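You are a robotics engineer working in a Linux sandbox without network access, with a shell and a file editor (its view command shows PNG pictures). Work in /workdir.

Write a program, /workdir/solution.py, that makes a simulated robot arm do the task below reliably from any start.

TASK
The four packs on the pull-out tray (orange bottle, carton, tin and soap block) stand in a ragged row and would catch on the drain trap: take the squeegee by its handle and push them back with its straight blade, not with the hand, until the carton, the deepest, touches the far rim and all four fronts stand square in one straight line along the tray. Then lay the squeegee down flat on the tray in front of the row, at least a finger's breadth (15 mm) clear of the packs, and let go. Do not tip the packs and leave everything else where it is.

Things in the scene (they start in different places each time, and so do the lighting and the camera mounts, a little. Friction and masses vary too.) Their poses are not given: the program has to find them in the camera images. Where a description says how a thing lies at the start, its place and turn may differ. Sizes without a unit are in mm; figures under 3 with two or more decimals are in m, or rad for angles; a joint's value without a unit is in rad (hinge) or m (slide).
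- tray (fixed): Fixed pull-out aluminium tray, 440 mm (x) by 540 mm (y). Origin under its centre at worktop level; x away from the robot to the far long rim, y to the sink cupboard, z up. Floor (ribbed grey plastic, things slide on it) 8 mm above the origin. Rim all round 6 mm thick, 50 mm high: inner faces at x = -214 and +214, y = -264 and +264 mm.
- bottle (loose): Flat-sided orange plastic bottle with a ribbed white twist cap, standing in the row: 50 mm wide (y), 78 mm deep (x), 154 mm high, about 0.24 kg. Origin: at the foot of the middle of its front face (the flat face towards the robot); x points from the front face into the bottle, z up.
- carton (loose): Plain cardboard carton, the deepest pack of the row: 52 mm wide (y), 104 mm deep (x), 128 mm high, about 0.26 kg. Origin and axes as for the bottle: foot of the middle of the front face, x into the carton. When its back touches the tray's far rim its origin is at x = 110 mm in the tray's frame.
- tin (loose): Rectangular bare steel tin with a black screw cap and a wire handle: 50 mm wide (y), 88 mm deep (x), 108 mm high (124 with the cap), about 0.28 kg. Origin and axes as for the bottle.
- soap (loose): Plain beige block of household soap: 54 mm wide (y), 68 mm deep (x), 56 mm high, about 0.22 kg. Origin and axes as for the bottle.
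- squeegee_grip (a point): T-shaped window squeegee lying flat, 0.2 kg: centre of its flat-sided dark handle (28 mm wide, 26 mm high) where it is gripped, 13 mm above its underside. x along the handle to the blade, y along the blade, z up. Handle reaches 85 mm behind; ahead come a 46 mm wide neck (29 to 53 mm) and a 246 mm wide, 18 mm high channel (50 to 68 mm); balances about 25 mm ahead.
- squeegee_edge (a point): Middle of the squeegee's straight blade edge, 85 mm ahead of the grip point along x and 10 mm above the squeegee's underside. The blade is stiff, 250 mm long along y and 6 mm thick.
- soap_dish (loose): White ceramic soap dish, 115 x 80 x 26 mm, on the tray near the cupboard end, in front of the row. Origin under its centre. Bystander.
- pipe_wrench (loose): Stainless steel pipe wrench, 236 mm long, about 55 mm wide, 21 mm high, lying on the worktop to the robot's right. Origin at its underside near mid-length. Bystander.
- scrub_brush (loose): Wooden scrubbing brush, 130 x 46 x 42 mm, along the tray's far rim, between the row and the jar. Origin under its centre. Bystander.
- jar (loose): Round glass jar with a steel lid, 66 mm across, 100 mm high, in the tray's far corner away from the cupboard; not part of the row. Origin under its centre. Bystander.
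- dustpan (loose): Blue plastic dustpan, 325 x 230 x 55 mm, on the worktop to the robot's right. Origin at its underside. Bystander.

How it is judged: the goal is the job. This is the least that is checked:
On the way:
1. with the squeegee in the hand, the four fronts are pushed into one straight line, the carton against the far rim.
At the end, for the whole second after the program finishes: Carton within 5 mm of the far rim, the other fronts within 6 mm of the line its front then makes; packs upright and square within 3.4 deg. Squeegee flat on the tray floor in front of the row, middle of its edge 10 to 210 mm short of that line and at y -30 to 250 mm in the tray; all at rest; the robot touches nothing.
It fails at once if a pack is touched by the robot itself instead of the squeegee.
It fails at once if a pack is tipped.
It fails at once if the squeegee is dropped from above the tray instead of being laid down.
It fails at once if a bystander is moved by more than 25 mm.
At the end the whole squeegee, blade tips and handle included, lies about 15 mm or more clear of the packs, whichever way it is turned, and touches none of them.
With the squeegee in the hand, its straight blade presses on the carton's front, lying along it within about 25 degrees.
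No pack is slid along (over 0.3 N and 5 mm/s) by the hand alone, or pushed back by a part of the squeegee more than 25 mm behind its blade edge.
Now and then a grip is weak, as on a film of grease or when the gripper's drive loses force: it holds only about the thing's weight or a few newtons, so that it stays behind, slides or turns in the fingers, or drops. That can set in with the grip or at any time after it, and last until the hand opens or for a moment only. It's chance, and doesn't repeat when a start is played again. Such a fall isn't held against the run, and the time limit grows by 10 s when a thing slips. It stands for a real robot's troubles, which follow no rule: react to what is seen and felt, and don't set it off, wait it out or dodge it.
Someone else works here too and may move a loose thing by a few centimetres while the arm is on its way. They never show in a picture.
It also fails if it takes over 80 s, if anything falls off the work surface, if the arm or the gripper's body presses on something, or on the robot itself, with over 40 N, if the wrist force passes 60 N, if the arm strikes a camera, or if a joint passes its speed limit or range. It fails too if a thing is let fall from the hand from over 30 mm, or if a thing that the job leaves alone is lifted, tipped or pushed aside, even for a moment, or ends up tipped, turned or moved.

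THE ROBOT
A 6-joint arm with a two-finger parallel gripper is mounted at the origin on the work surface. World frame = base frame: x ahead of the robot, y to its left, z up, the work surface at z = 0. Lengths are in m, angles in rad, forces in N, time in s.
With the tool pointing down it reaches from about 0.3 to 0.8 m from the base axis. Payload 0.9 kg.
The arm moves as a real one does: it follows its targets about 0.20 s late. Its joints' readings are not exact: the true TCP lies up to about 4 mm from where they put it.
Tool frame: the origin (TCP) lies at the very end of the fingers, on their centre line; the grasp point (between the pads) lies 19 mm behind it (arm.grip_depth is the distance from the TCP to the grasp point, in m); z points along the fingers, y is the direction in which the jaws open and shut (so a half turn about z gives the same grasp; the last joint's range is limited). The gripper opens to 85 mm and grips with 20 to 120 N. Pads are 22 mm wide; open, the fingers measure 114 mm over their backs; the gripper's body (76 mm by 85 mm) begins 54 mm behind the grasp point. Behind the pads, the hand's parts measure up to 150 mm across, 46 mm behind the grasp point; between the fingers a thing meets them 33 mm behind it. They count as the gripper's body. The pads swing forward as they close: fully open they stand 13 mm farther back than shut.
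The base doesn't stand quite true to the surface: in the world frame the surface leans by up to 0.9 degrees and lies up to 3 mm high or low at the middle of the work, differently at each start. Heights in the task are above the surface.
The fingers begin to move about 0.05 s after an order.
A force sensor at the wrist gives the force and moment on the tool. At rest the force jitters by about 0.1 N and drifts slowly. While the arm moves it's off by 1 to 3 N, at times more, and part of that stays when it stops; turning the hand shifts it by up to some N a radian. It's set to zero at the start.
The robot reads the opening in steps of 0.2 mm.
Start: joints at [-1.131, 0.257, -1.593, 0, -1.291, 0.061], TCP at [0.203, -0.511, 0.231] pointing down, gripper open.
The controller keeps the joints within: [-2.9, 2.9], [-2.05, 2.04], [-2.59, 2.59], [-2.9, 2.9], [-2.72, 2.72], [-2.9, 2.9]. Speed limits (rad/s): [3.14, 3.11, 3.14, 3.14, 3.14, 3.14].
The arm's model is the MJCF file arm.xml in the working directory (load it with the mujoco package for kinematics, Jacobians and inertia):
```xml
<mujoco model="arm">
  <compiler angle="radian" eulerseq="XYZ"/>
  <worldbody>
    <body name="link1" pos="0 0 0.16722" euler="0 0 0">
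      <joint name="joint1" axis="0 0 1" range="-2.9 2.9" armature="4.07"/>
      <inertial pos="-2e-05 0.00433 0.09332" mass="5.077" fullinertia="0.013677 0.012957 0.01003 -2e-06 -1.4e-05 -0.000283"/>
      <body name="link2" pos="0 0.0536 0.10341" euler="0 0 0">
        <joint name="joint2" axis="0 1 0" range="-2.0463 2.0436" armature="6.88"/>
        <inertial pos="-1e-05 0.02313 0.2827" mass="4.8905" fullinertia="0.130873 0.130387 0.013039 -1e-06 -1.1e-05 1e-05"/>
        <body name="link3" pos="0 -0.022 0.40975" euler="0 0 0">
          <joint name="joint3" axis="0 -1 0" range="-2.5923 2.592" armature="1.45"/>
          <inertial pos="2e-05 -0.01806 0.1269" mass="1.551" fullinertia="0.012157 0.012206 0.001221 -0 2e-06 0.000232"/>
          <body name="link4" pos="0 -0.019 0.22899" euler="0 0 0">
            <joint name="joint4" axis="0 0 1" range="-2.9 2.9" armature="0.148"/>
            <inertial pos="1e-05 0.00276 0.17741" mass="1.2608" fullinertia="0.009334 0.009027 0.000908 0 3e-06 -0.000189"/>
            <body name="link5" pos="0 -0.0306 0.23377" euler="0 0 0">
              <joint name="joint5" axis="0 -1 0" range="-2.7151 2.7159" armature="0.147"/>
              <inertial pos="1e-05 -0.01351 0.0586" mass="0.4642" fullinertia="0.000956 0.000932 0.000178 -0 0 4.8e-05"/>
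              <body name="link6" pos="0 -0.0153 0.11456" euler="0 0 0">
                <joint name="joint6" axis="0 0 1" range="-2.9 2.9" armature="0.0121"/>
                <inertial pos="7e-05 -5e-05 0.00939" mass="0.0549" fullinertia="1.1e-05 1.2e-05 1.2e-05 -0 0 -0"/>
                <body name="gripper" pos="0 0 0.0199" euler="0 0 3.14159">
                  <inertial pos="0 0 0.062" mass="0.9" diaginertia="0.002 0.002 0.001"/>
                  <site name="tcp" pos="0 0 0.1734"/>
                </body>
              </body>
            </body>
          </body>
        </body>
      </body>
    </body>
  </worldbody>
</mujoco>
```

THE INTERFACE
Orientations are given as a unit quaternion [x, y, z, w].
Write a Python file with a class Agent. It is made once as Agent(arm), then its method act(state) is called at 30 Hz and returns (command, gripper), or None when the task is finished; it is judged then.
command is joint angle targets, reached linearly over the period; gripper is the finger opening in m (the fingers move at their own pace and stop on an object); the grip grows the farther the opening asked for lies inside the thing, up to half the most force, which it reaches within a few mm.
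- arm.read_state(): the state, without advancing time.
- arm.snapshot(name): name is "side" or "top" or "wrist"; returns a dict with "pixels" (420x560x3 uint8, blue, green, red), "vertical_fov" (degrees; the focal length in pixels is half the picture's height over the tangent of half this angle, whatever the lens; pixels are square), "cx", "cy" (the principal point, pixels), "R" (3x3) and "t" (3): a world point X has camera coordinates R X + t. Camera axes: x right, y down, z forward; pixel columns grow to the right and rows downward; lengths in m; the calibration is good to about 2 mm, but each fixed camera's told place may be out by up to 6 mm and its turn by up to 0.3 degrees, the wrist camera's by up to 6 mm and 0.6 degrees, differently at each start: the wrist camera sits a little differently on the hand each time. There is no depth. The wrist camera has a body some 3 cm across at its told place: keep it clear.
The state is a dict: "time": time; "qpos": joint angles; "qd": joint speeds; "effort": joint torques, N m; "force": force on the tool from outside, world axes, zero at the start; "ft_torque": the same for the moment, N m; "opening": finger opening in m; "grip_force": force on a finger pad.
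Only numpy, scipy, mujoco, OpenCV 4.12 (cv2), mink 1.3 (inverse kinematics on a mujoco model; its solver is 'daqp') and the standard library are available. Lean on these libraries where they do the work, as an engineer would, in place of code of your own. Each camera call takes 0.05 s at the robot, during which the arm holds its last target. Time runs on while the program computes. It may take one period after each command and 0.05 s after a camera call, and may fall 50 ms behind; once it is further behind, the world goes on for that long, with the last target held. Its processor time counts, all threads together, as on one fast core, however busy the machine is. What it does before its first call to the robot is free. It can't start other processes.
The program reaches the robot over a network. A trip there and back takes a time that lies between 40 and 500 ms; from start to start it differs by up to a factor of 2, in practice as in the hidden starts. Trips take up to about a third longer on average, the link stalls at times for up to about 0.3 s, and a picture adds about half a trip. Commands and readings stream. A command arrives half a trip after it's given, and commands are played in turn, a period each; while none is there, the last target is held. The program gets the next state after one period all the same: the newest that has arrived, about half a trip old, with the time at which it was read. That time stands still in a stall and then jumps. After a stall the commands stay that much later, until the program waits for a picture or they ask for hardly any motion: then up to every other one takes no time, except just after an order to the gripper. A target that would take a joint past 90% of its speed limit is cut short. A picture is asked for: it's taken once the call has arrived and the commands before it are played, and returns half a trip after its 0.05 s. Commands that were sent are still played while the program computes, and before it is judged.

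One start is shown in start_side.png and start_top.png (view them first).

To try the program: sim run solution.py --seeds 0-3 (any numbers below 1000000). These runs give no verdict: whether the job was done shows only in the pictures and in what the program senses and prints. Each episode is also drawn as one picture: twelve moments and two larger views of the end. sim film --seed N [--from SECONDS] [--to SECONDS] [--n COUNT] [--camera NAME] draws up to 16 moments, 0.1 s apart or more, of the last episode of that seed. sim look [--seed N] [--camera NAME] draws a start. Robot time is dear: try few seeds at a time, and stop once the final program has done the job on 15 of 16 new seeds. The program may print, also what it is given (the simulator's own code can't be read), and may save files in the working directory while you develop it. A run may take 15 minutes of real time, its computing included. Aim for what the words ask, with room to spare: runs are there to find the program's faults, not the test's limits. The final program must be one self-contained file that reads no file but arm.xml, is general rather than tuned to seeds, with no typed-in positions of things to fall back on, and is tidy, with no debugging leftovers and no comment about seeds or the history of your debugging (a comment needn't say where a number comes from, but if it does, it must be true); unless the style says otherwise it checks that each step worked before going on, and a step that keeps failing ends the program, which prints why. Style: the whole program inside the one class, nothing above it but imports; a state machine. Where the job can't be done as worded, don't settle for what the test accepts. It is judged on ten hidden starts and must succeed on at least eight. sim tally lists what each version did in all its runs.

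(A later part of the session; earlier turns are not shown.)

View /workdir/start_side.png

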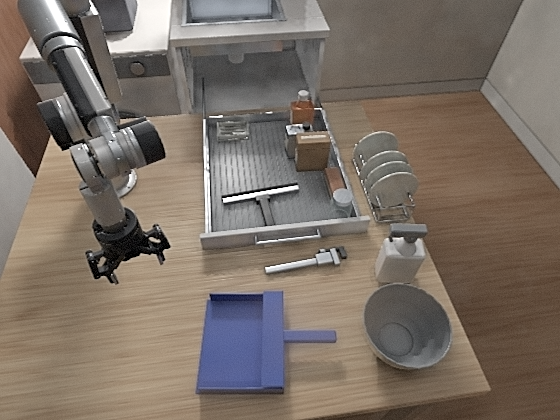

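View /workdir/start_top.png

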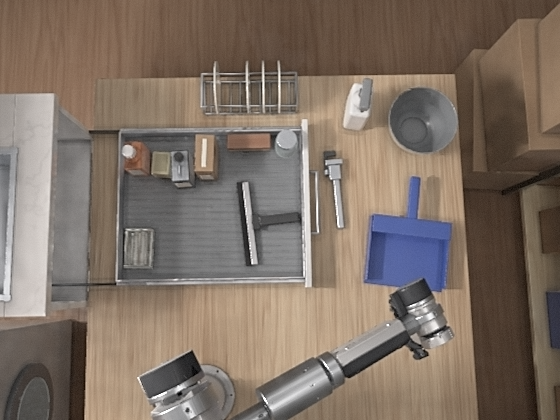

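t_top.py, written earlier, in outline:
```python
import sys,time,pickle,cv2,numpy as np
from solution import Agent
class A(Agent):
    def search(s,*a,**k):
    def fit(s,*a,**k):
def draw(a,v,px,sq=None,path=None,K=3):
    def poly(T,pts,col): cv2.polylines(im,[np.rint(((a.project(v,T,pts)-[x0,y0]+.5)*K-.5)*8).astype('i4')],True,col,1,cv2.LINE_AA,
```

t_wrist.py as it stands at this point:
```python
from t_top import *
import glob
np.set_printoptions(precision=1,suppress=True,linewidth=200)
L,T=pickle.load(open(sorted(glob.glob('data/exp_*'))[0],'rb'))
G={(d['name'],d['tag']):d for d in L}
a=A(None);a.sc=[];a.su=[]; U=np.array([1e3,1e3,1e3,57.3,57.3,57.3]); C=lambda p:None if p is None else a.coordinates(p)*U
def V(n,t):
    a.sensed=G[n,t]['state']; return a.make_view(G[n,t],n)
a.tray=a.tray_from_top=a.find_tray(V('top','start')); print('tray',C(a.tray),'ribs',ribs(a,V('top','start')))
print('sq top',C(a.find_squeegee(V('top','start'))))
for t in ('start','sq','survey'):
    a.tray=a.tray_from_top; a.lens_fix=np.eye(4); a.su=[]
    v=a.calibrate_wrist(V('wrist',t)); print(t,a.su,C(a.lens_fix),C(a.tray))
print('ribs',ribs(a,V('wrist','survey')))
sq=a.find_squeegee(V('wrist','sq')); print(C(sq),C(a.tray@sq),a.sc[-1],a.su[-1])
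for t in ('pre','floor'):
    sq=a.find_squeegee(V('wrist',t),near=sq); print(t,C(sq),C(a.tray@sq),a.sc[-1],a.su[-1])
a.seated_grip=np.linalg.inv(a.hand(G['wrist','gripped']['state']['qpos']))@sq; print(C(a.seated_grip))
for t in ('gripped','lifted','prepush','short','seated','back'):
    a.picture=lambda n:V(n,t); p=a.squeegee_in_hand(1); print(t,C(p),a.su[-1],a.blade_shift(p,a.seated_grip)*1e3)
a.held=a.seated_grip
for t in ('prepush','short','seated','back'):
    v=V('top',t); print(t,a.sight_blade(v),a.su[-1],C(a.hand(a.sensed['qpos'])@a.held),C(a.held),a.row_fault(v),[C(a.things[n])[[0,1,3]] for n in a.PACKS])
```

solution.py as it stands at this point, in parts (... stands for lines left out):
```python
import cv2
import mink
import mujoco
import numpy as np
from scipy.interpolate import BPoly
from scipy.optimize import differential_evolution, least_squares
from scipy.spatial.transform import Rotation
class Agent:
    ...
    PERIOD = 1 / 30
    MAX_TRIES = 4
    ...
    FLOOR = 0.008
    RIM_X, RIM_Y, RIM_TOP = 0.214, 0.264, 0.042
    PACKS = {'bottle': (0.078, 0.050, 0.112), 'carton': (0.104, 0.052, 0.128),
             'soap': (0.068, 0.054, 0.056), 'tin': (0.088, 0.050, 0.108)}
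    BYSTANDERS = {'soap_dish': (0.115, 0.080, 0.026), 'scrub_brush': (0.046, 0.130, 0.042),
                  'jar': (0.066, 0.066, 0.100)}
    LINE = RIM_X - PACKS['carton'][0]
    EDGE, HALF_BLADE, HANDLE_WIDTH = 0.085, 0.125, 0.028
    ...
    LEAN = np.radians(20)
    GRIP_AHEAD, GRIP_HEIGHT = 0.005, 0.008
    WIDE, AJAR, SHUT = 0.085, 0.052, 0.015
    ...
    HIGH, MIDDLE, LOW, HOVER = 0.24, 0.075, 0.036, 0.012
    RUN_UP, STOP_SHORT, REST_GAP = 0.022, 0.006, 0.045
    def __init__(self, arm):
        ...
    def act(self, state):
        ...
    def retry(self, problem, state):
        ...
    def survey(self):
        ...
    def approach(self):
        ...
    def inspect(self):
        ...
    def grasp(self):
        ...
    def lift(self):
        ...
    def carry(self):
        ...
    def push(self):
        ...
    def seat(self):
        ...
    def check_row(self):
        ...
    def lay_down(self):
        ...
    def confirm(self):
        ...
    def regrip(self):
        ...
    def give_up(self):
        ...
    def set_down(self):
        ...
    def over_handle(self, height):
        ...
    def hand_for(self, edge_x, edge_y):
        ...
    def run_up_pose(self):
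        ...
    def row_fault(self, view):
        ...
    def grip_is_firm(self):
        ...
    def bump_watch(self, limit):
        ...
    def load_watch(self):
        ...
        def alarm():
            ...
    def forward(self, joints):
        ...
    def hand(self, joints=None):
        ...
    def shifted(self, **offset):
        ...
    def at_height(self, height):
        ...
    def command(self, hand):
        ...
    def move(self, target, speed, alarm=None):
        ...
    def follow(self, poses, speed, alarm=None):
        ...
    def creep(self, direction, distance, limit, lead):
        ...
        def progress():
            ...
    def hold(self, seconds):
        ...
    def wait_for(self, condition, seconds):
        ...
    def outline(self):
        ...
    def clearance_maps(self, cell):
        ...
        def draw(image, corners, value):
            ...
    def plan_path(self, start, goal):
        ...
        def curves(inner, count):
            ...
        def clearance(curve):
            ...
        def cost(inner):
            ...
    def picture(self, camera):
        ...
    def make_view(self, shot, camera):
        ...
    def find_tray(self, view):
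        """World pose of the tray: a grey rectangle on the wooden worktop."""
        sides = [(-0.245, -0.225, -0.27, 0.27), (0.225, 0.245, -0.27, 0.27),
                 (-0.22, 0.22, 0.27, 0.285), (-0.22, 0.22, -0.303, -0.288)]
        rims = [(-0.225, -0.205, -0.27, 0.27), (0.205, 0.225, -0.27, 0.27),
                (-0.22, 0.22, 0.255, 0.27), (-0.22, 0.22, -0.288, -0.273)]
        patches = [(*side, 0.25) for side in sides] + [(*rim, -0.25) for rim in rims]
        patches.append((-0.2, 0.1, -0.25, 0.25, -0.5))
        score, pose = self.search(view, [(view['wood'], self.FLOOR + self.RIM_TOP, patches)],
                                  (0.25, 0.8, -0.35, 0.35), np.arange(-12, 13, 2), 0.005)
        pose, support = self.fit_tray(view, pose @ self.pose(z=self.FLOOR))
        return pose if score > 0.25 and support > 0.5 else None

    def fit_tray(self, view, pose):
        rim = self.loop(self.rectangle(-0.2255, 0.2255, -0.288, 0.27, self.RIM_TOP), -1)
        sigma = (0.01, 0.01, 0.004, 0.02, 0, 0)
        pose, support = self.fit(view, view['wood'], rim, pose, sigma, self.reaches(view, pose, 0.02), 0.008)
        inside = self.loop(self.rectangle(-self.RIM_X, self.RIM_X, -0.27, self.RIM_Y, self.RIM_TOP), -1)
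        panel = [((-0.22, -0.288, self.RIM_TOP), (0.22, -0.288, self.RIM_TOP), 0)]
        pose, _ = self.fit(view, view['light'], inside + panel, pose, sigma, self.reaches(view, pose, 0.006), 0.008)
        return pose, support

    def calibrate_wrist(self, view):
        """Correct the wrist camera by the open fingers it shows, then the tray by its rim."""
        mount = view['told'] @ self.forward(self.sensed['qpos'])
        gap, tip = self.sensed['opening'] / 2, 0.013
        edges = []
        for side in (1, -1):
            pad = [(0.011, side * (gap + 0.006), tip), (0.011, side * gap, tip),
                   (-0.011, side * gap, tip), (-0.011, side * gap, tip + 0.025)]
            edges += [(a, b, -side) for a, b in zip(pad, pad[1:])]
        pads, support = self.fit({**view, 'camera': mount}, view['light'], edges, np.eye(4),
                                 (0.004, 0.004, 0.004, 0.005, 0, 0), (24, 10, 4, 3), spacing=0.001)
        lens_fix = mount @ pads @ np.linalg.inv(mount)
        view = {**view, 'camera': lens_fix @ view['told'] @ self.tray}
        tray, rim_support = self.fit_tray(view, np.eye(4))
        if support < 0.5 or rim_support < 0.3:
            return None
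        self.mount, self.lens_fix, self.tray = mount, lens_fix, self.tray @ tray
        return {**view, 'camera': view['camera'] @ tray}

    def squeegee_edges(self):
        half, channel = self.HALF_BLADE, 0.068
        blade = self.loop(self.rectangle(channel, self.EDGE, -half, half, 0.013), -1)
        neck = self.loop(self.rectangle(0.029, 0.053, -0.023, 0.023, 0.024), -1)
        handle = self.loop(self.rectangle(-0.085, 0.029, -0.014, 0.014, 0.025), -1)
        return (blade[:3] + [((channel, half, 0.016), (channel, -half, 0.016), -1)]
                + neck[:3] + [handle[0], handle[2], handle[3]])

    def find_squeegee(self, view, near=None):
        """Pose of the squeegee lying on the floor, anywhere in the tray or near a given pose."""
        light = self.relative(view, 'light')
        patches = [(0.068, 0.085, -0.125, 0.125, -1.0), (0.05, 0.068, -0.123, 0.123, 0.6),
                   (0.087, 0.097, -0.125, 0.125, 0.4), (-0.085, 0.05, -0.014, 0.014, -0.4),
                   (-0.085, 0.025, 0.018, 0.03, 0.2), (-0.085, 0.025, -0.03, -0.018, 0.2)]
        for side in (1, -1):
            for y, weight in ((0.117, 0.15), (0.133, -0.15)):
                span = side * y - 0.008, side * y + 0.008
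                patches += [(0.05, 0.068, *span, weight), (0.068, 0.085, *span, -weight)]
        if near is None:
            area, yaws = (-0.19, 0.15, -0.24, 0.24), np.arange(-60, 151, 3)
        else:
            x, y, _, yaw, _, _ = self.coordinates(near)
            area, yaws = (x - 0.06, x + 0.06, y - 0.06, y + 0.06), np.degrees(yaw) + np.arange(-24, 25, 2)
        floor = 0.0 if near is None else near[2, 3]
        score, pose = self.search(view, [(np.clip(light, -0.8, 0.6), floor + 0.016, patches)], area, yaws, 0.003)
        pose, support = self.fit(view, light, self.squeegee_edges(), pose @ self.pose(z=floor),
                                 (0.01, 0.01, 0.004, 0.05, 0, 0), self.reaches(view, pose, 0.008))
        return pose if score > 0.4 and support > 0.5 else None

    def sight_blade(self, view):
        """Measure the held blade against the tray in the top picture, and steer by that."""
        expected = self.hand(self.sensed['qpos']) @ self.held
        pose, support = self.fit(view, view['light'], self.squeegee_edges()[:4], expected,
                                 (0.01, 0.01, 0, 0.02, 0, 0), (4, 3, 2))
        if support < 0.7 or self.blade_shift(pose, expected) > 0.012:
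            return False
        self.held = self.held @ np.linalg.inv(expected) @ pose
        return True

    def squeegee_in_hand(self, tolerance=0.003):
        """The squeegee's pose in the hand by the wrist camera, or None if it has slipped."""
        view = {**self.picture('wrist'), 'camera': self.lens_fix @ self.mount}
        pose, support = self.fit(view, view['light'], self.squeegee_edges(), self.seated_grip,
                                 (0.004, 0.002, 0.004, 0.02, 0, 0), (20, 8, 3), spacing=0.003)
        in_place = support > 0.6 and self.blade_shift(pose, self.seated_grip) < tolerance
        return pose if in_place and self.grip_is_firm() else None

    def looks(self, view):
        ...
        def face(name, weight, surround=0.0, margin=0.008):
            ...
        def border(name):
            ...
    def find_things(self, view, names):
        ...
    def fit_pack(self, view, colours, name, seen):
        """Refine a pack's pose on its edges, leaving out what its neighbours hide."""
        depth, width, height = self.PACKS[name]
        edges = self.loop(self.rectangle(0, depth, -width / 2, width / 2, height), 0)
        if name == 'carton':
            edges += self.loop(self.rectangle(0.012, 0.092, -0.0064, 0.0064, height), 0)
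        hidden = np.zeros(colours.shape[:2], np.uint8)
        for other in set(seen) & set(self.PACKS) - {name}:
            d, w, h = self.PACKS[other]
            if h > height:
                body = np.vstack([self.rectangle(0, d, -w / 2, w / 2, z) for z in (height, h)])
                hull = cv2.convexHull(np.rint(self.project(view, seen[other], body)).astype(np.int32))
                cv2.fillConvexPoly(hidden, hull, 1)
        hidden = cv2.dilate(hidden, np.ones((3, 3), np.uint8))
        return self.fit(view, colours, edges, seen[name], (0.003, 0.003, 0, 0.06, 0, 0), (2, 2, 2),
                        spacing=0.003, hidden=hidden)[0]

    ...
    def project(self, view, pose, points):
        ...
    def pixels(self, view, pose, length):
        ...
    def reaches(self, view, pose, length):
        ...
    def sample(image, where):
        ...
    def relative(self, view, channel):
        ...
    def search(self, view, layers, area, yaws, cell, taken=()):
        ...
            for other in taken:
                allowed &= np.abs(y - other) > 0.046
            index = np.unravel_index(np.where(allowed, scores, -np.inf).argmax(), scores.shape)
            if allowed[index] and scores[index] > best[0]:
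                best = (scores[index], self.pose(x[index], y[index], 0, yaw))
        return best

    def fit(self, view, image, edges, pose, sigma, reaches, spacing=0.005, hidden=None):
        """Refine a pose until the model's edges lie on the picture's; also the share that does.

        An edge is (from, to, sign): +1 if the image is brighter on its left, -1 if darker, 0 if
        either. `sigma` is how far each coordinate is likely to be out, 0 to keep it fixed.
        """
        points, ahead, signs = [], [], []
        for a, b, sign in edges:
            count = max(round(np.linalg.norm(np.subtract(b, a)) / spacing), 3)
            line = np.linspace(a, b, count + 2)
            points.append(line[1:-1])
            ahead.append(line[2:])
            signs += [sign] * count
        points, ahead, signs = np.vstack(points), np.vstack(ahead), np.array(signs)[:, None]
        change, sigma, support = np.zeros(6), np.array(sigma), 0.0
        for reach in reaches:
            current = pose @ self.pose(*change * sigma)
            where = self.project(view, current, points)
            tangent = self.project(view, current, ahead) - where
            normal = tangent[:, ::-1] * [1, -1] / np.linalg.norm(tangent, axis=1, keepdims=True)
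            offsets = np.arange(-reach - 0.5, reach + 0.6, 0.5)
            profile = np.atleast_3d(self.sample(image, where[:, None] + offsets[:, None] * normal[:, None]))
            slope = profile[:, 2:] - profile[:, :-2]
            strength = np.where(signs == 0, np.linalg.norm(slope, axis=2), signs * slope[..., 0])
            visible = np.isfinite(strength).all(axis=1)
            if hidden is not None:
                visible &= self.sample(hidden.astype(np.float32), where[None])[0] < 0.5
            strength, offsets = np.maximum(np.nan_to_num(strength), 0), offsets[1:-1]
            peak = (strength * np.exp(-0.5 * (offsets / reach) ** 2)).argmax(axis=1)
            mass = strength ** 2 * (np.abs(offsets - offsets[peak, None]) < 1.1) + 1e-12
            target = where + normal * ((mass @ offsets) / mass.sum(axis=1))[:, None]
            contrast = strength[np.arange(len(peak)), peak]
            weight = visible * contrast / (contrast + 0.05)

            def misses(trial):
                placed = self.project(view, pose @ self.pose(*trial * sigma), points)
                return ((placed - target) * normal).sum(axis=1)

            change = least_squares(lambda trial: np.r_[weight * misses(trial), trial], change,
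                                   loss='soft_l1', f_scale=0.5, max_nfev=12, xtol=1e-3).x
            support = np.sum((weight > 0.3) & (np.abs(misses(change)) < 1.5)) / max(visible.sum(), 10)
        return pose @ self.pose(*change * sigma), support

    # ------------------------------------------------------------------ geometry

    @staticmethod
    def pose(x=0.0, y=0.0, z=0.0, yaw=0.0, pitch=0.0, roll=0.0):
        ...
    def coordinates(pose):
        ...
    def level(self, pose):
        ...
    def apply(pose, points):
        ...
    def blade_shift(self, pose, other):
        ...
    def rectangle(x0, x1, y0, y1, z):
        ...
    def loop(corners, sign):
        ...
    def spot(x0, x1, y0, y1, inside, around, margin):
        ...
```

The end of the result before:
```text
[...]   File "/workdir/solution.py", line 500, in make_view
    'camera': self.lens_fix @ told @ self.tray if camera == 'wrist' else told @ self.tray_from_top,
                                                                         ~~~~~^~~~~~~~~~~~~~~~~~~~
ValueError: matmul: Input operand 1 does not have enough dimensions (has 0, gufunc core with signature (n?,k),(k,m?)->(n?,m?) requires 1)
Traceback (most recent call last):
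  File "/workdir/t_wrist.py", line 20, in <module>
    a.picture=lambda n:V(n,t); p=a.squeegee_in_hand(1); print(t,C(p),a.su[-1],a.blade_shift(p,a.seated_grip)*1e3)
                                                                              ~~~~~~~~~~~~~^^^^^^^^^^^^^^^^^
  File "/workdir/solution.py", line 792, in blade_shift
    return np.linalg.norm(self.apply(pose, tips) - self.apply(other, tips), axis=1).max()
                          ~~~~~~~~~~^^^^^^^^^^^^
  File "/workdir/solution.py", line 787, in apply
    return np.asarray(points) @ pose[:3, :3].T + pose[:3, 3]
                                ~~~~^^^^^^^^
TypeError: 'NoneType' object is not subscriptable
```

```bash
cd /workdir; python3 - <<'E'
s=open('solution.py').read()
s=s.replace("edges += [(a, b, -side) for","edges += [(a, b, side) for")
s=s.replace("""            change = least_squares(lambda trial: np.r_[weight * misses(trial), trial], change,
                                   loss='soft_l1', f_scale=0.5, max_nfev=12, xtol=1e-3).x
""","""            def residuals(trial):
                miss = misses(trial)
                return np.r_[weight * miss / np.sqrt(1 + (4 * miss / reach) ** 2), trial]

            change = least_squares(residuals, change, max_nfev=15, xtol=1e-3).x
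""")
s=s.replace("if score > 0.25 and support > 0.5 else None","if score > 0.15 and support > 0.5 else None")
open('solution.py','w').write(s)
E
wc -l solution.py
export OMP_NUM_THREADS=1 OPENBLAS_NUM_THREADS=1; python3 t_top.py 1 36; python3 t_wrist.py
```

```text
812 solution.py
1 ribs 0.05 [0.48, 1.06, 1.7, 1.84, 1.11, 1.36, 1.69, 0.7, 0.85] [0.81, 0.99] [] [(86, 143, -1), (83, 209, 3), (54, 10, -1), (64, 77, 4), (-180, 210, 4)]
2 ribs -0.15 [0.5, 1.09, 1.55, 1.93, 0.9, 1.37, 1.53, 0.57, 0.81] [0.96, 0.92] [] [(66, 206, -3), (57, 6, 2), (74, 74, 0), (65, 141, 1), (-192, 205, 4)]
3 ribs -0.1 [0.46, 1.11, 1.4, 1.97, 1.0, 1.46, 1.36, 0.65, 0.73] [0.87, 0.96] [] [(82, 143, -3), (70, 9, 1), (66, 76, 5), (81, 207, 1), (-192, 215, -4)]
4 ribs -0.1 [0.46, 1.25, 1.39, 2.0, 0.98, 1.31, 1.54, 0.63, 0.7] [0.94, 0.94] [] [(55, 206, 1), (92, 77, 3), (94, 142, 4), (87, 9, 4), (-189, 208, 0)]
tray [433.   34.9   5.1   0.    0.    0. ] ribs -0.05
sq top [   5.1 -163.4   -0.2   99.9    0.     0. ]
start [0.84, 0.36, 0.65] [ 1.  -0.3 -3.5 -0.2  0.1  0. ] [433.   34.2   4.9  -0.1   0.    0. ]
sq [0.81, 0.0, 0.32] [0. 0. 0. 0. 0. 0.] [433.   34.9   5.1   0.    0.    0. ]
survey [0.83, 0.86, 0.84] [ 1.6 -0.2 -3.2 -0.1  0.   0. ] [435.   40.1   5.6  -0.4   0.    0. ]
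ribs -2.0
[   1.7 -161.3   -4.7  100.8    0.     0. ] [ 435.7 -121.2    1.   100.5    0.     0. ] 1.07 0.78
pre [   1.7 -160.3   -9.1  100.8    0.     0. ] [ 435.7 -120.2   -3.5  100.4    0.     0. ] 1.28 0.76
floor [ -32.4 -167.1   -6.4  100.8    0.     0. ] [ 401.6 -126.8   -0.8  100.4    0.     0. ] 0.81 0.72
[-6.  36.4 -7.3 -0.6 20.1 -0.3]
gripped [-6.  35.1 -7.5 -0.  20.1 -0. ] 0.66 1.3419113168627734
lifted [-6.1 34.9 -7.9 -0.1 20.1 -0.1] 0.69 1.5511052118824011
prepush [-6.1 35.6 -7.  -0.  20.1 -0.1] 0.68 1.467563056040223
short [-6.1 35.4 -6.1 -0.1 20.1 -0.1] 0.66 2.0257283354120066
Traceback (most recent call last):
  File "/workdir/t_top.py", line 33, in <module>
    v=a.make_view(shot,'top'); sq=a.find_squeegee(v);t2=time.process_time(); m=a.find_things(v,[*a.PACKS,*a.BYSTANDERS]);t3=time.process_time()
  File "/workdir/solution.py", line 500, in make_view
    'camera': self.lens_fix @ told @ self.tray if camera == 'wrist' else told @ self.tray_from_top,
                                                                         ~~~~~^~~~~~~~~~~~~~~~~~~~
ValueError: matmul: Input operand 1 does not have enough dimensions (has 0, gufunc core with signature (n?,k),(k,m?)->(n?,m?) requires 1)
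Traceback (most recent call last):
  File "/workdir/t_wrist.py", line 20, in <module>
    a.picture=lambda n:V(n,t); p=a.squeegee_in_hand(1); print(t,C(p),a.su[-1],a.blade_shift(p,a.seated_grip)*1e3)
                                                                              ~~~~~~~~~~~~~^^^^^^^^^^^^^^^^^
  File "/workdir/solution.py", line 795, in blade_shift
    return np.linalg.norm(self.apply(pose, tips) - self.apply(other, tips), axis=1).max()
                          ~~~~~~~~~~^^^^^^^^^^^^
  File "/workdir/solution.py", line 790, in apply
    return np.asarray(points) @ pose[:3, :3].T + pose[:3, 3]
                                ~~~~^^^^^^^^
TypeError: 'NoneType' object is not subscriptable
```

```bash
cd /workdir; cat > t_ov.py <<'E'
from t_top import *
import glob
L,T=pickle.load(open(sorted(glob.glob('data/exp_*'))[0],'rb'))
G={(d['name'],d['tag']):d for d in L}
class B(A):
    def fit(s,view,image,edges,*x,**k):
        r=super().fit(view,image,edges,*x,**k); s.last.append((view,edges,r[0])); return r
a=B(None);a.sc=[];a.su=[];a.last=[]
def V(n,t):
    a.sensed=G[n,t]['state']; return a.make_view(G[n,t],n)
def ov(t,fits,K=3):
    im=cv2.resize(G['wrist',t]['pixels'],None,fx=K,fy=K,interpolation=cv2.INTER_CUBIC)
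    for v,E,p in fits:
        for e in E: cv2.polylines(im,[np.rint(((a.project(v,p,np.array(e[:2]))+.5)*K-.5)*8).astype('i4')],False,(0,0,255),1,cv2.LINE_AA,3)
    return im
a.tray=a.tray_from_top=a.find_tray(V('top','start')); a.last=[]
a.calibrate_wrist(V('wrist','survey')); F=a.last[0]
sq=a.find_squeegee(V('wrist','sq')); i1=ov('sq',[F,a.last[-1]])
sq=a.find_squeegee(V('wrist','pre'),near=sq); i2=ov('pre',[F,a.last[-1]])
cv2.imwrite('m.png',np.vstack([i1[400:1200],i2[280:1200]]))
E
python3 t_ov.py
```

View /workdir/m.png

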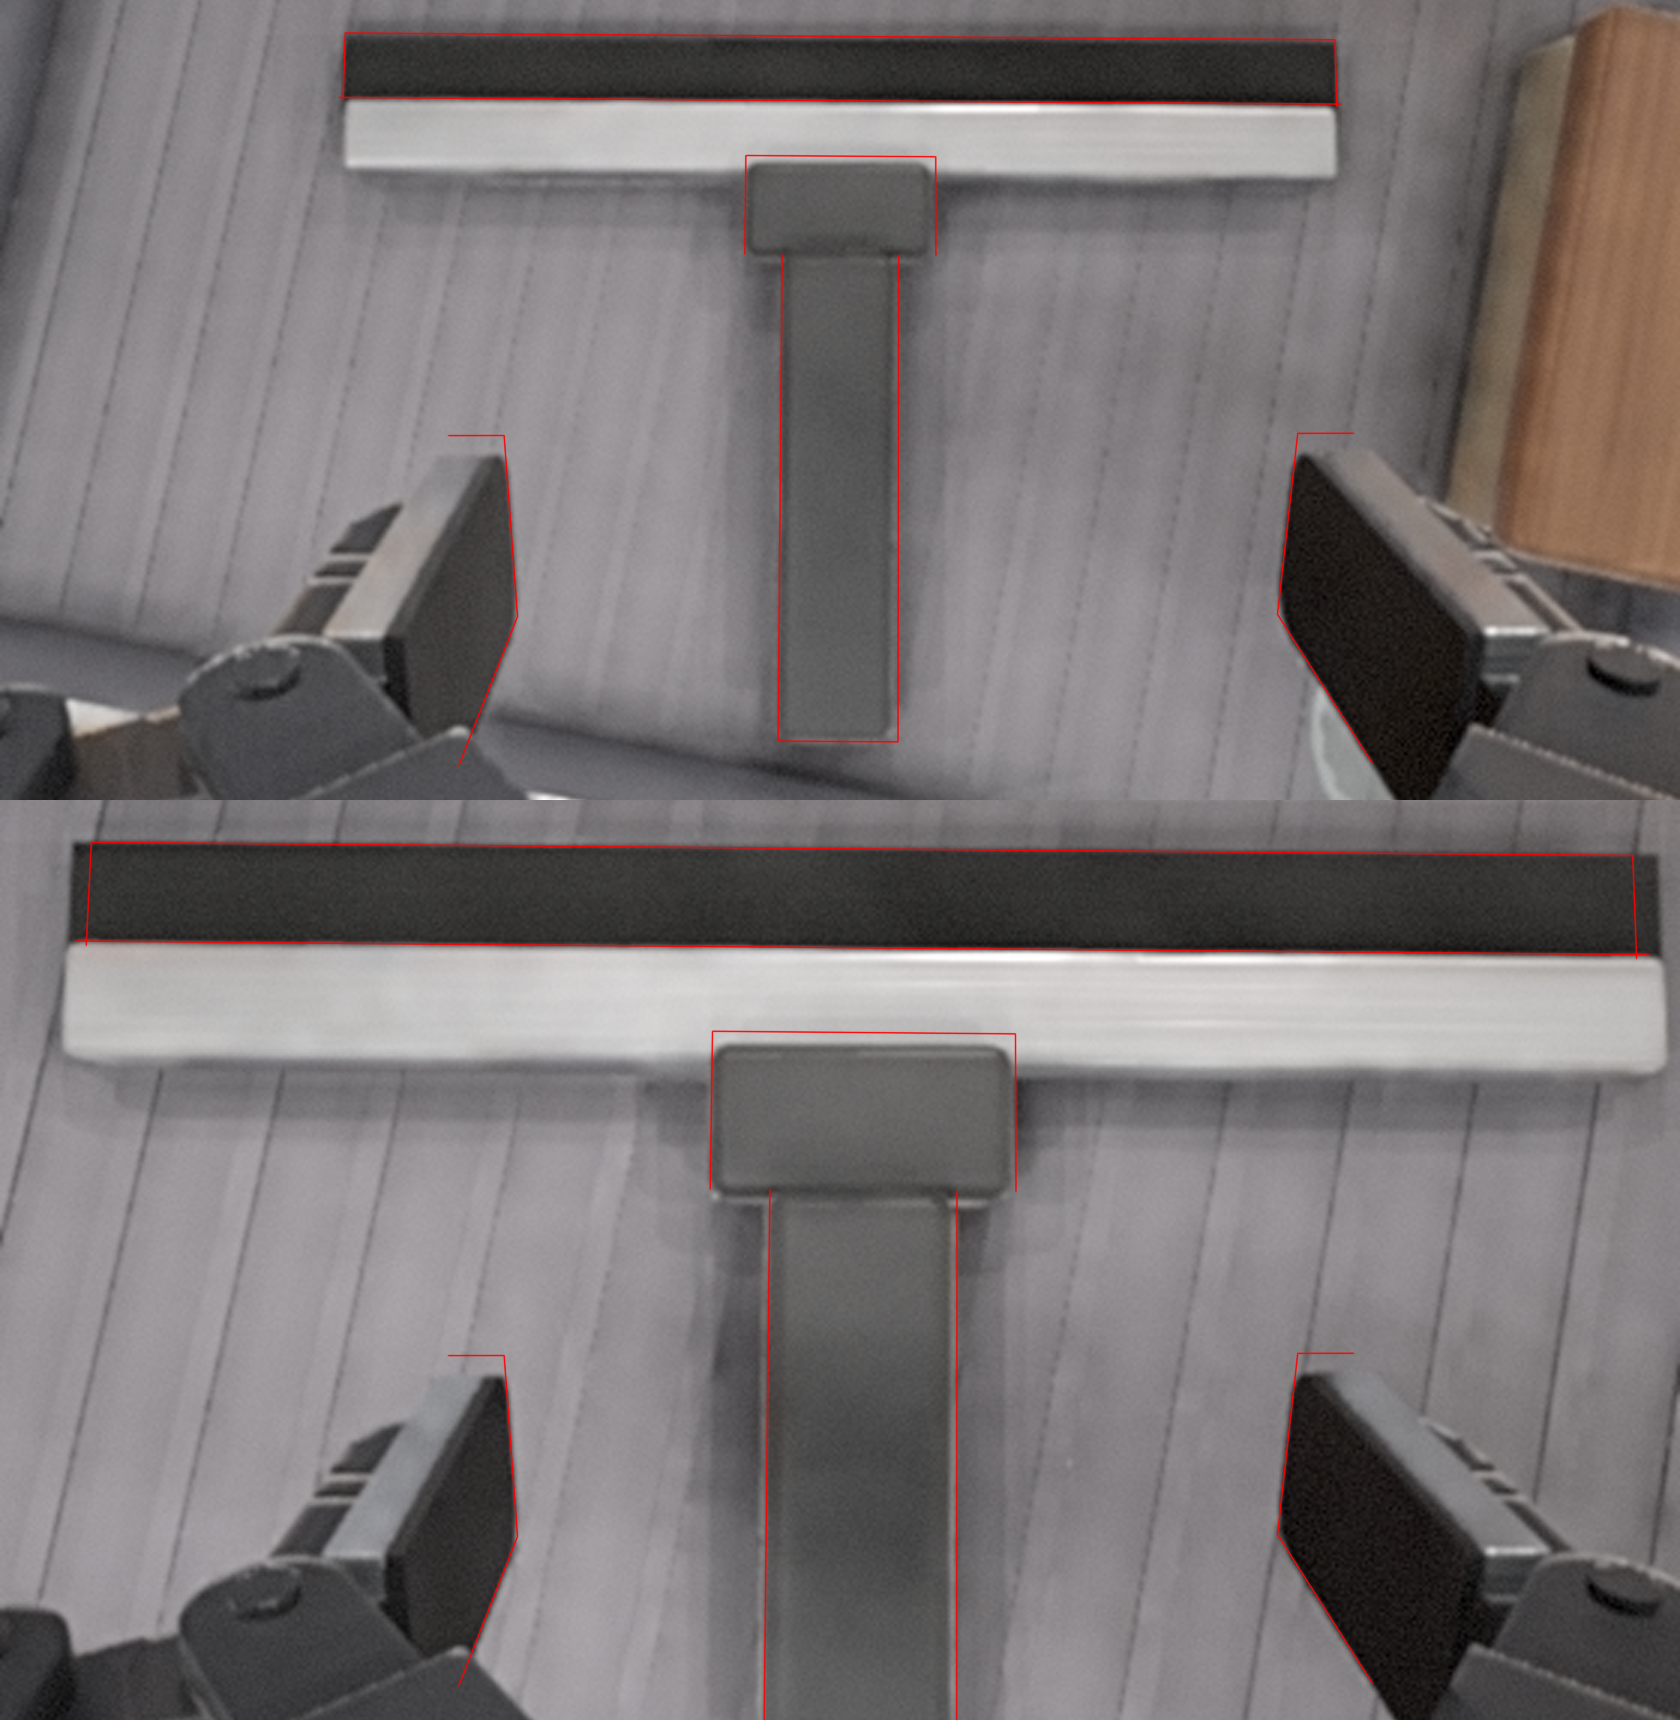

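```bash
cd /workdir; python3 - <<'E'
import re
s=open('solution.py').read()
def R(a,b):
    global s
    assert a in s,a
    s=s.replace(a,b)
R("reaches, spacing=0.005, hidden=None):","reaches, count=16, hidden=None):")
R("""        points, ahead, signs = [], [], []
        for a, b, sign in edges:
            count = max(round(np.linalg.norm(np.subtract(b, a)) / spacing), 3)
            line = np.linspace(a, b, count + 2)
            points.append(line[1:-1])
            ahead.append(line[2:])
            signs += [sign] * count
        points, ahead, signs = np.vstack(points), np.vstack(ahead), np.array(signs)[:, None]
""","""        lines = np.array([np.linspace(a, b, count + 4) for a, b, _ in edges])
        points, ahead = lines[:, 2:-2].reshape(-1, 3), lines[:, 3:-1].reshape(-1, 3)
        signs = np.repeat([sign for _, _, sign in edges], count)[:, None]
""")
R("self.reaches(view, pose, 0.02), 0.008)","self.reaches(view, pose, 0.02), 50)")
R("pose, support = self.fit(view, view['wood'], rim","pose, _ = self.fit(view, view['wood'], rim")
R("""        pose, _ = self.fit(view, view['light'], inside + panel, pose, sigma, self.reaches(view, pose, 0.006), 0.008)
        return pose, support
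""","""        return self.fit(view, view['light'], inside + panel, pose, sigma, self.reaches(view, pose, 0.006), 50)
""")
R("""            pad = [(0.011, side * (gap + 0.006), tip), (0.011, side * gap, tip),
                   (-0.011, side * gap, tip), (-0.011, side * gap, tip + 0.025)]
""","""            pad = [(half, side * (gap + 0.003), tip), (half, side * gap, tip),
                   (-half, side * gap, tip), (-half, side * gap, tip + 0.02)]
""")
R("gap, tip = self.sensed['opening'] / 2, 0.013","gap, half, tip = self.sensed['opening'] / 2, 0.01, 0.013")
R("(24, 10, 4, 3), spacing=0.001)","(24, 10, 4, 3))")
R("""    def squeegee_edges(self):
        half, channel = self.HALF_BLADE, 0.068
        blade = self.loop(self.rectangle(channel, self.EDGE, -half, half, 0.013), -1)
        neck = self.loop(self.rectangle(0.029, 0.053, -0.023, 0.023, 0.024), -1)
        handle = self.loop(self.rectangle(-0.085, 0.029, -0.014, 0.014, 0.025), -1)
        return (blade[:3] + [((channel, half, 0.016), (channel, -half, 0.016), -1)]
                + neck[:3] + [handle[0], handle[2], handle[3]])
""","""    def blade_edges(self, half=HALF_BLADE):
        \"\"\"The black blade's outline: a tip, the edge, the other tip, the seam with the channel.\"\"\"
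        outline = self.loop(self.rectangle(0.068, self.EDGE, -half, half, 0.013), -1)
        return outline[:3] + [((0.068, half, 0.016), (0.068, -half, 0.016), -1)]

    def close_up_edges(self):
        \"\"\"What the wrist camera sees of the squeegee from close by: mid-blade and the neck.\"\"\"
        neck = self.loop(self.rectangle(0.031, 0.052, -0.023, 0.023, 0.021), -1)
        return self.blade_edges(0.09)[1::2] + neck[:3]
""")
R("self.fit(view, light, self.squeegee_edges(), pose @","self.fit(view, light, self.blade_edges(), pose @")
R("self.squeegee_edges()[:4]","self.blade_edges()")
R("self.squeegee_edges(), self.seated_grip","self.close_up_edges(), self.seated_grip")
R("(20, 8, 3), spacing=0.003)","(20, 8, 3))")
R("""(2, 2, 2),
                        spacing=0.003, hidden=hidden)[0]""","""(2, 2, 2),
                        hidden=hidden)[0]""")
open('solution.py','w').write(s)
s=open('t_wrist.py').read()
s=s.replace("for t in ('pre','floor'):","for t in ('pre',):")
s=s.replace("a.seated_grip=np","""for t in ('sq','pre','floor','gripped'):
    v=V('wrist',t); b,_=a.fit(v,v['light'],a.blade_edges(.09)[1::2],sq,(.01,0,0,.02,0,0),(10,4,2))
    print(t,C(np.linalg.inv(sq)@b),[C(np.linalg.inv(b)@a.fit(v,v['light'],[e],b,sg,(10,5,2))[0])[:2] for e,sg in zip(a.close_up_edges()[2:],[(0,.01,0,0,0,0),(.01,0,0,0,0,0),(0,.01,0,0,0,0)])])
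a.seated_grip=np""")
open('t_wrist.py','w').write(s)
E
export OMP_NUM_THREADS=1 OPENBLAS_NUM_THREADS=1; python3 t_wrist.py;  python3 t_top.py 1 36
```

```text
tray [432.9  34.8   5.2   0.    0.    0. ] ribs -0.1
sq top [   5.1 -163.1   -0.5   99.7    0.     0. ]
start [1.0, 0.5, 0.61] [ 0.9  1.3 -3.2 -0.2  0.1  0. ] [432.9  34.6   5.1  -0.    0.    0. ]
sq [0.9, 0.0, 0.47] [ 1.7  1.  -2.7  0.  -0.  -0. ] [432.7  32.7   5.4   0.1   0.    0. ]
survey [1.0, 0.9, 0.81] [ 1.5  1.2 -3.  -0.1  0.   0. ] [436.3  40.    5.9  -0.4   0.    0. ]
ribs -2.0
[   0.1 -159.8   -4.5  100.8    0.     0. ] [ 435.4 -119.8    1.4  100.4    0.     0. ] 1.1 1.0
pre [  -2.1 -159.5   -8.3  100.8    0.     0. ] [ 433.2 -119.5   -2.4  100.4    0.     0. ] 1.27 0.86
sq [-0.1  0.   0.   0.1  0.   0. ] [array([ 0. , -1.2]), array([-0.5,  0. ]), array([-0. , -2.1])]
pre [ 0.  0.  0. -0.  0.  0.] [array([ 0. , -1.6]), array([-0.3,  0. ]), array([ 0. , -2.3])]
floor [ 0.6  0.   0.  -0.   0.   0. ] [array([ 0. , -2.3]), array([-0.6,  0. ]), array([ 0. , -2.4])]
gripped [0.9 0.  0.  0.6 0.  0. ] [array([ 0., -4.]), array([-0.6,  0. ]), array([0., 2.])]
[-5.4  4.  -9.2 -0.6 20.1 -0.3]
gripped [-4.7 -0.6 -8.2 -0.  20.1 -0.1] 0.93 4.255476962460486
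lifted [-4.7 -0.6 -8.8 -0.1 20.1 -0.1] 0.97 4.213893034126386
prepush [-4.8  0.4 -6.2 -0.1 20.1 -0.1] 0.8 4.463724911988781
short [-4.7  0.4 -5.9 -0.1 20.1 -0.1] 0.78 4.646302482581801
seated [-4.6 -0.4 -9.6 -0.6 20.1 -0.2] 0.71 4.423933325423372
back [-4.7  0.5 -5.7 -0.1 20.1 -0.1] 0.84 4.800220640788268
prepush True 1.0 [-70.2 114.3   3.6  -0.1   0.   -0. ] [  1.    3.7 -11.6  -0.5  20.1  -0.2] carton short of the rim [array([ 81.9, 142.9,  -4.1]), array([70.1,  9.2,  0.5]), array([66. , 74.8,  7.3]), array([ 81. , 207.5,   1.1])]
short True 1.0 [ 13.3 113.2   3.6   0.2   0.   -0. ] [  2.3   2.  -12.1  -0.2  20.1  -0.1] carton short of the rim [array([ 95. , 142.8,   0.5]), array([95.2,  8.5,  0.2]), array([96.2, 75.9,  0.7]), array([ 95.9, 207.3,  -0.4])]
seated True 1.0 [ 28.2 113.6   2.   -0.3   0.3  -0. ] [  2.6   2.5 -12.1  -0.5  20.1  -0.2] None [array([107.1, 142.2,   0.6]), array([109.2,   7.9,   0.5]), array([111.5,  75.5,   0. ]), array([111.6, 206.6,  -0.4])]
back True 1.0 [-14.  113.6   3.6   0.2   0.   -0. ] [  2.1   2.6 -12.   -0.2  20.1  -0.1] None [array([107.8, 142.3,   0.2]), array([109.1,   7.9,   0.5]), array([111.3,  75.6,  -0.1]), array([111.8, 206.5,  -0.5])]
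1 ribs 0.05 [0.48, 1.06, 1.7, 1.84, 1.11, 1.35, 1.69, 0.7, 0.85] [0.81, 1.0] [] [(86, 143, -1), (83, 209, 3), (53, 10, -1), (64, 77, 4), (-180, 210, 4)]
2 ribs -0.15 [0.5, 1.09, 1.55, 1.92, 0.9, 1.37, 1.53, 0.57, 0.81] [0.97, 0.91] [] [(66, 206, -4), (57, 6, 1), (74, 74, 0), (65, 141, 0), (-192, 203, 4)]
3 ribs -0.1 [0.46, 1.11, 1.4, 1.97, 1.0, 1.46, 1.36, 0.65, 0.73] [0.9, 0.95] [] [(82, 143, -4), (70, 10, 0), (66, 76, 5), (81, 208, 1), (-192, 215, -4)]
4 ribs -0.05 [0.46, 1.25, 1.39, 2.0, 0.98, 1.31, 1.54, 0.64, 0.7] [0.95, 0.93] [] [(55, 206, 1), (92, 77, 3), (94, 140, 7), (87, 9, 4), (-189, 208, 0)]
5 ribs -0.4 [0.44, 0.96, 1.57, 1.9, 0.8, 1.28, 1.57, 0.64, 0.53] [0.5, 0.98] [] [(68, 7, 3), (92, 145, 5), (80, 210, -6), (80, 75, 0), (-180, 212, -4)]
6 ribs 0.85 [0.42, 0.91, 1.66, 2.03, 1.0, 1.23, 1.76, 0.52, 0.48] [0.89, 0.98] [] [(79, 9, -4), (50, 80, 4), (89, 210, -4), (87, 143, -4), (-191, 210, 0)]
7 ribs -0.15 [0.51, 1.13, 1.56, 1.87, 0.87, 1.37, 1.64, 0.71, 0.7] [0.51, 0.95] [] [(48, 14, -2), (80, 214, 0), (63, 77, -4), (73, 144, 3), (-185, 210, 0)]
8 ribs -0.25 [0.47, 1.23, 1.48, 1.83, 0.85, 1.42, 1.47, 0.74, 0.76] [0.51, 0.72] [] [(69, 5, -3), (62, 70, -3), (91, 140, -3), (81, 210, -1), (-183, 208, 0)]
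9 ribs 0.2 [0.39, 0.93, 1.63, 1.86, 1.06, 1.5, 1.64, 0.58, 0.61] [0.97, 0.98] [] [(63, 210, 0), (73, 75, 4), (95, 146, 3), (90, 17, -3), (-179, 208, 0)]
10 ribs 0.2 [0.44, 0.92, 1.56, 1.84, 0.98, 1.02, 1.38, 0.62, 0.65] [0.88, 0.92] [] [(78, 10, 4), (86, 74, 4), (87, 143, 5), (55, 212, 0), (-189, 210, 0)]
11 ribs -0.1 [0.42, 1.08, 1.57, 1.69, 1.05, 1.31, 1.57, 0.56, 0.89] [1.0, 0.9] [] [(90, 74, -1), (87, 211, 0), (65, 9, 0), (94, 146, -5), (-191, 208, 0)]
12 ribs 0.05 [0.45, 1.03, 1.61, 1.78, 0.85, 1.32, 1.84, 0.63, 0.89] [0.73, 0.97] [] [(58, 206, -4), (63, 12, 5), (68, 77, 3), (61, 146, -7), (-184, 208, 4)]
13 ribs -0.5 [0.42, 0.93, 1.54, 1.88, 1.09, 1.12, 1.69, 0.61, 0.55] [0.76, 0.99] [] [(85, 209, 5), (77, 9, 0), (87, 140, 7), (61, 81, -6), (-179, 208, 0)]
14 ribs -0.15 [0.43, 0.98, 1.64, 1.93, 0.83, 1.2, 1.41, 0.61, 0.65] [0.53, 0.97] [] [(56, 12, -4), (93, 145, -4), (75, 208, 7), (51, 80, 0), (-183, 210, 0)]
15 ribs 0.15 [0.38, 0.95, 1.54, 1.86, 1.03, 1.24, 1.67, 0.57, 0.77] [0.75, 1.0] [] [(48, 145, 4), (86, 80, 4), (83, 10, 5), (75, 213, -3), (-189, 214, 0)]
16 ribs 0.3 [0.48, 1.13, 1.52, 1.83, 0.8, 0.98, 1.56, 0.65, 0.68] [0.78, 0.97] [] [(89, 15, 3), (58, 80, 3), (86, 172, -4), (108, 220, -2), (-185, 212, 0)]
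17 ribs -0.35 [0.4, 1.0, 1.57, 1.91, 0.95, 1.16, 1.5, 0.65, 0.53] [0.51, 0.99] [] [(71, 206, -4), (78, 11, 2), (70, 80, -1), (84, 145, 1), (-187, 210, 0)]
18 ribs 0.4 [0.46, 1.04, 1.55, 1.78, 1.04, 1.28, 1.45, 0.46, 0.67] [0.76, 0.96] [] [(77, 11, -4), (93, 141, 5), (77, 209, 2), (63, 80, 2), (-186, 204, 4)]
19 ribs 0.05 [0.42, 0.95, 1.44, 1.88, 0.95, 1.24, 1.38, 0.6, 0.49] [0.92, 0.92] [] [(77, 211, 4), (93, 77, 1), (81, 143, -2), (82, 11, 0), (-187, 210, 0)]
20 ribs -0.4 [0.43, 1.03, 1.62, 2.03, 1.11, 1.44, 1.76, 0.71, 0.77] [0.76, 0.98] [] [(49, 142, 0), (78, 73, -4), (53, 12, 0), (64, 207, -7), (-179, 208, 0)]
21 ribs -0.15 [0.19, 0.89, 1.66, 1.34, 1.03, 1.2, 1.28, 0.59, 0.5] [0.59, 0.72] [] [(94, 149, 1), (100, 215, -4), (62, 84, 0), (74, 11, -4), (-187, 216, 0)]
22 ribs 0.05 [0.41, 1.02, 1.43, 1.93, 1.15, 1.4, 1.85, 0.7, 0.67] [0.5, 0.8] [] [(61, 150, 0), (92, 19, -3), (69, 217, -2), (81, 78, -5), (-185, 222, -4)]
23 ribs -0.2 [0.49, 1.13, 1.65, 1.94, 1.07, 1.1, 1.66, 0.62, 0.45] [0.97, 0.94] [] [(77, 209, 0), (57, 8, 0), (69, 77, 0), (61, 142, 1), (-182, 208, 4)]
24 ribs 0.0 [0.5, 1.09, 1.58, 1.88, 0.9, 1.31, 1.48, 0.49, 0.56] [0.9, 0.91] [] [(82, 75, 3), (91, 8, -5), (86, 143, 3), (66, 209, -3), (-185, 210, 0)]
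25 ribs 0.2 [0.34, 0.88, 1.46, 1.87, 1.06, 1.08, 1.7, 0.51, 0.59] [0.95, 0.98] [] [(84, 85, -11), (96, 14, 4), (54, 142, -1), (61, 211, 1), (-189, 210, 0)]
26 ribs -0.1 [0.44, 1.04, 1.55, 2.01, 1.08, 1.3, 1.48, 0.46, 0.52] [0.78, 0.99] [] [(70, 74, -4), (77, 8, 0), (64, 212, 4), (56, 142, 1), (-185, 208, 0)]
27 ribs -0.15 [0.55, 1.06, 1.58, 1.91, 0.96, 1.51, 1.5, 0.63, 0.7] [0.83, 1.0] [] [(46, 11, -1), (68, 75, 4), (86, 210, 4), (62, 142, -3), (-179, 208, 0)]
28 ribs 0.4 [0.46, 1.12, 1.51, 1.75, 0.99, 1.07, 1.35, 0.62, 0.75] [0.85, 0.75] [] [(62, 83, -3), (78, 207, -4), (89, 13, -1), (96, 143, -3), (-179, 212, 0)]
29 ribs 0.15 [0.37, 1.16, 1.56, 1.96, 0.99, 1.32, 1.57, 0.55, 0.65] [0.49, 0.89] [] [(83, 80, -4), (78, 144, 4), (50, 215, -3), (65, 15, -4), (-191, 210, 0)]
30 ribs 0.35 [0.38, 1.02, 1.55, 1.88, 1.05, 1.11, 1.57, 0.61, 0.73] [0.5, 0.97] [] [(72, 145, 0), (66, 9, -1), (61, 77, 0), (74, 214, 0), (-189, 210, 0)]
31 ribs 0.0 [0.47, 1.08, 1.64, 2.03, 1.1, 1.36, 1.56, 0.63, 0.85] [0.89, 0.96] [] [(79, 8, -3), (96, 72, 4), (78, 208, 0), (70, 141, 2), (-187, 214, 0)]
32 ribs 0.0 [0.32, 1.31, 1.76, 1.79, 0.92, 1.1, 1.44, 0.66, 0.59] [0.5, 0.89] [] [(66, 144, 0), (50, 210, 5), (95, 11, 7), (64, 79, -4), (-188, 207, 4)]
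33 ribs 0.25 [0.42, 1.05, 1.63, 1.83, 0.98, 1.12, 1.35, 0.59, 0.59] [0.75, 0.66] [] [(89, 17, 0), (64, 81, 0), (53, 153, -5), (78, 218, -4), (-189, 217, 4)]
34 ribs -0.25 [0.41, 0.87, 1.59, 1.9, 1.05, 1.06, 1.41, 0.68, 0.61] [0.98, 0.89] [] [(87, 77, 0), (90, 146, -4), (90, 14, -3), (66, 212, -7), (-185, 208, 0)]
35 ribs -0.25 [0.26, 0.96, 1.35, 1.82, 0.98, 1.31, 1.37, 0.6, 0.59] [0.51, 0.69] [] [(75, 215, 4), (86, 82, -1), (69, 18, -3), (47, 151, -3), (-196, 219, -4)]
36 ribs 0.65 [0.34, 1.08, 1.6, 1.6, 0.89, 1.34, 1.41, 0.69, 0.52] [0.7, 0.85] [] [(76, 14, -4), (66, 216, 5), (62, 148, 1), (68, 79, 1), (-191, 216, 0)]
```

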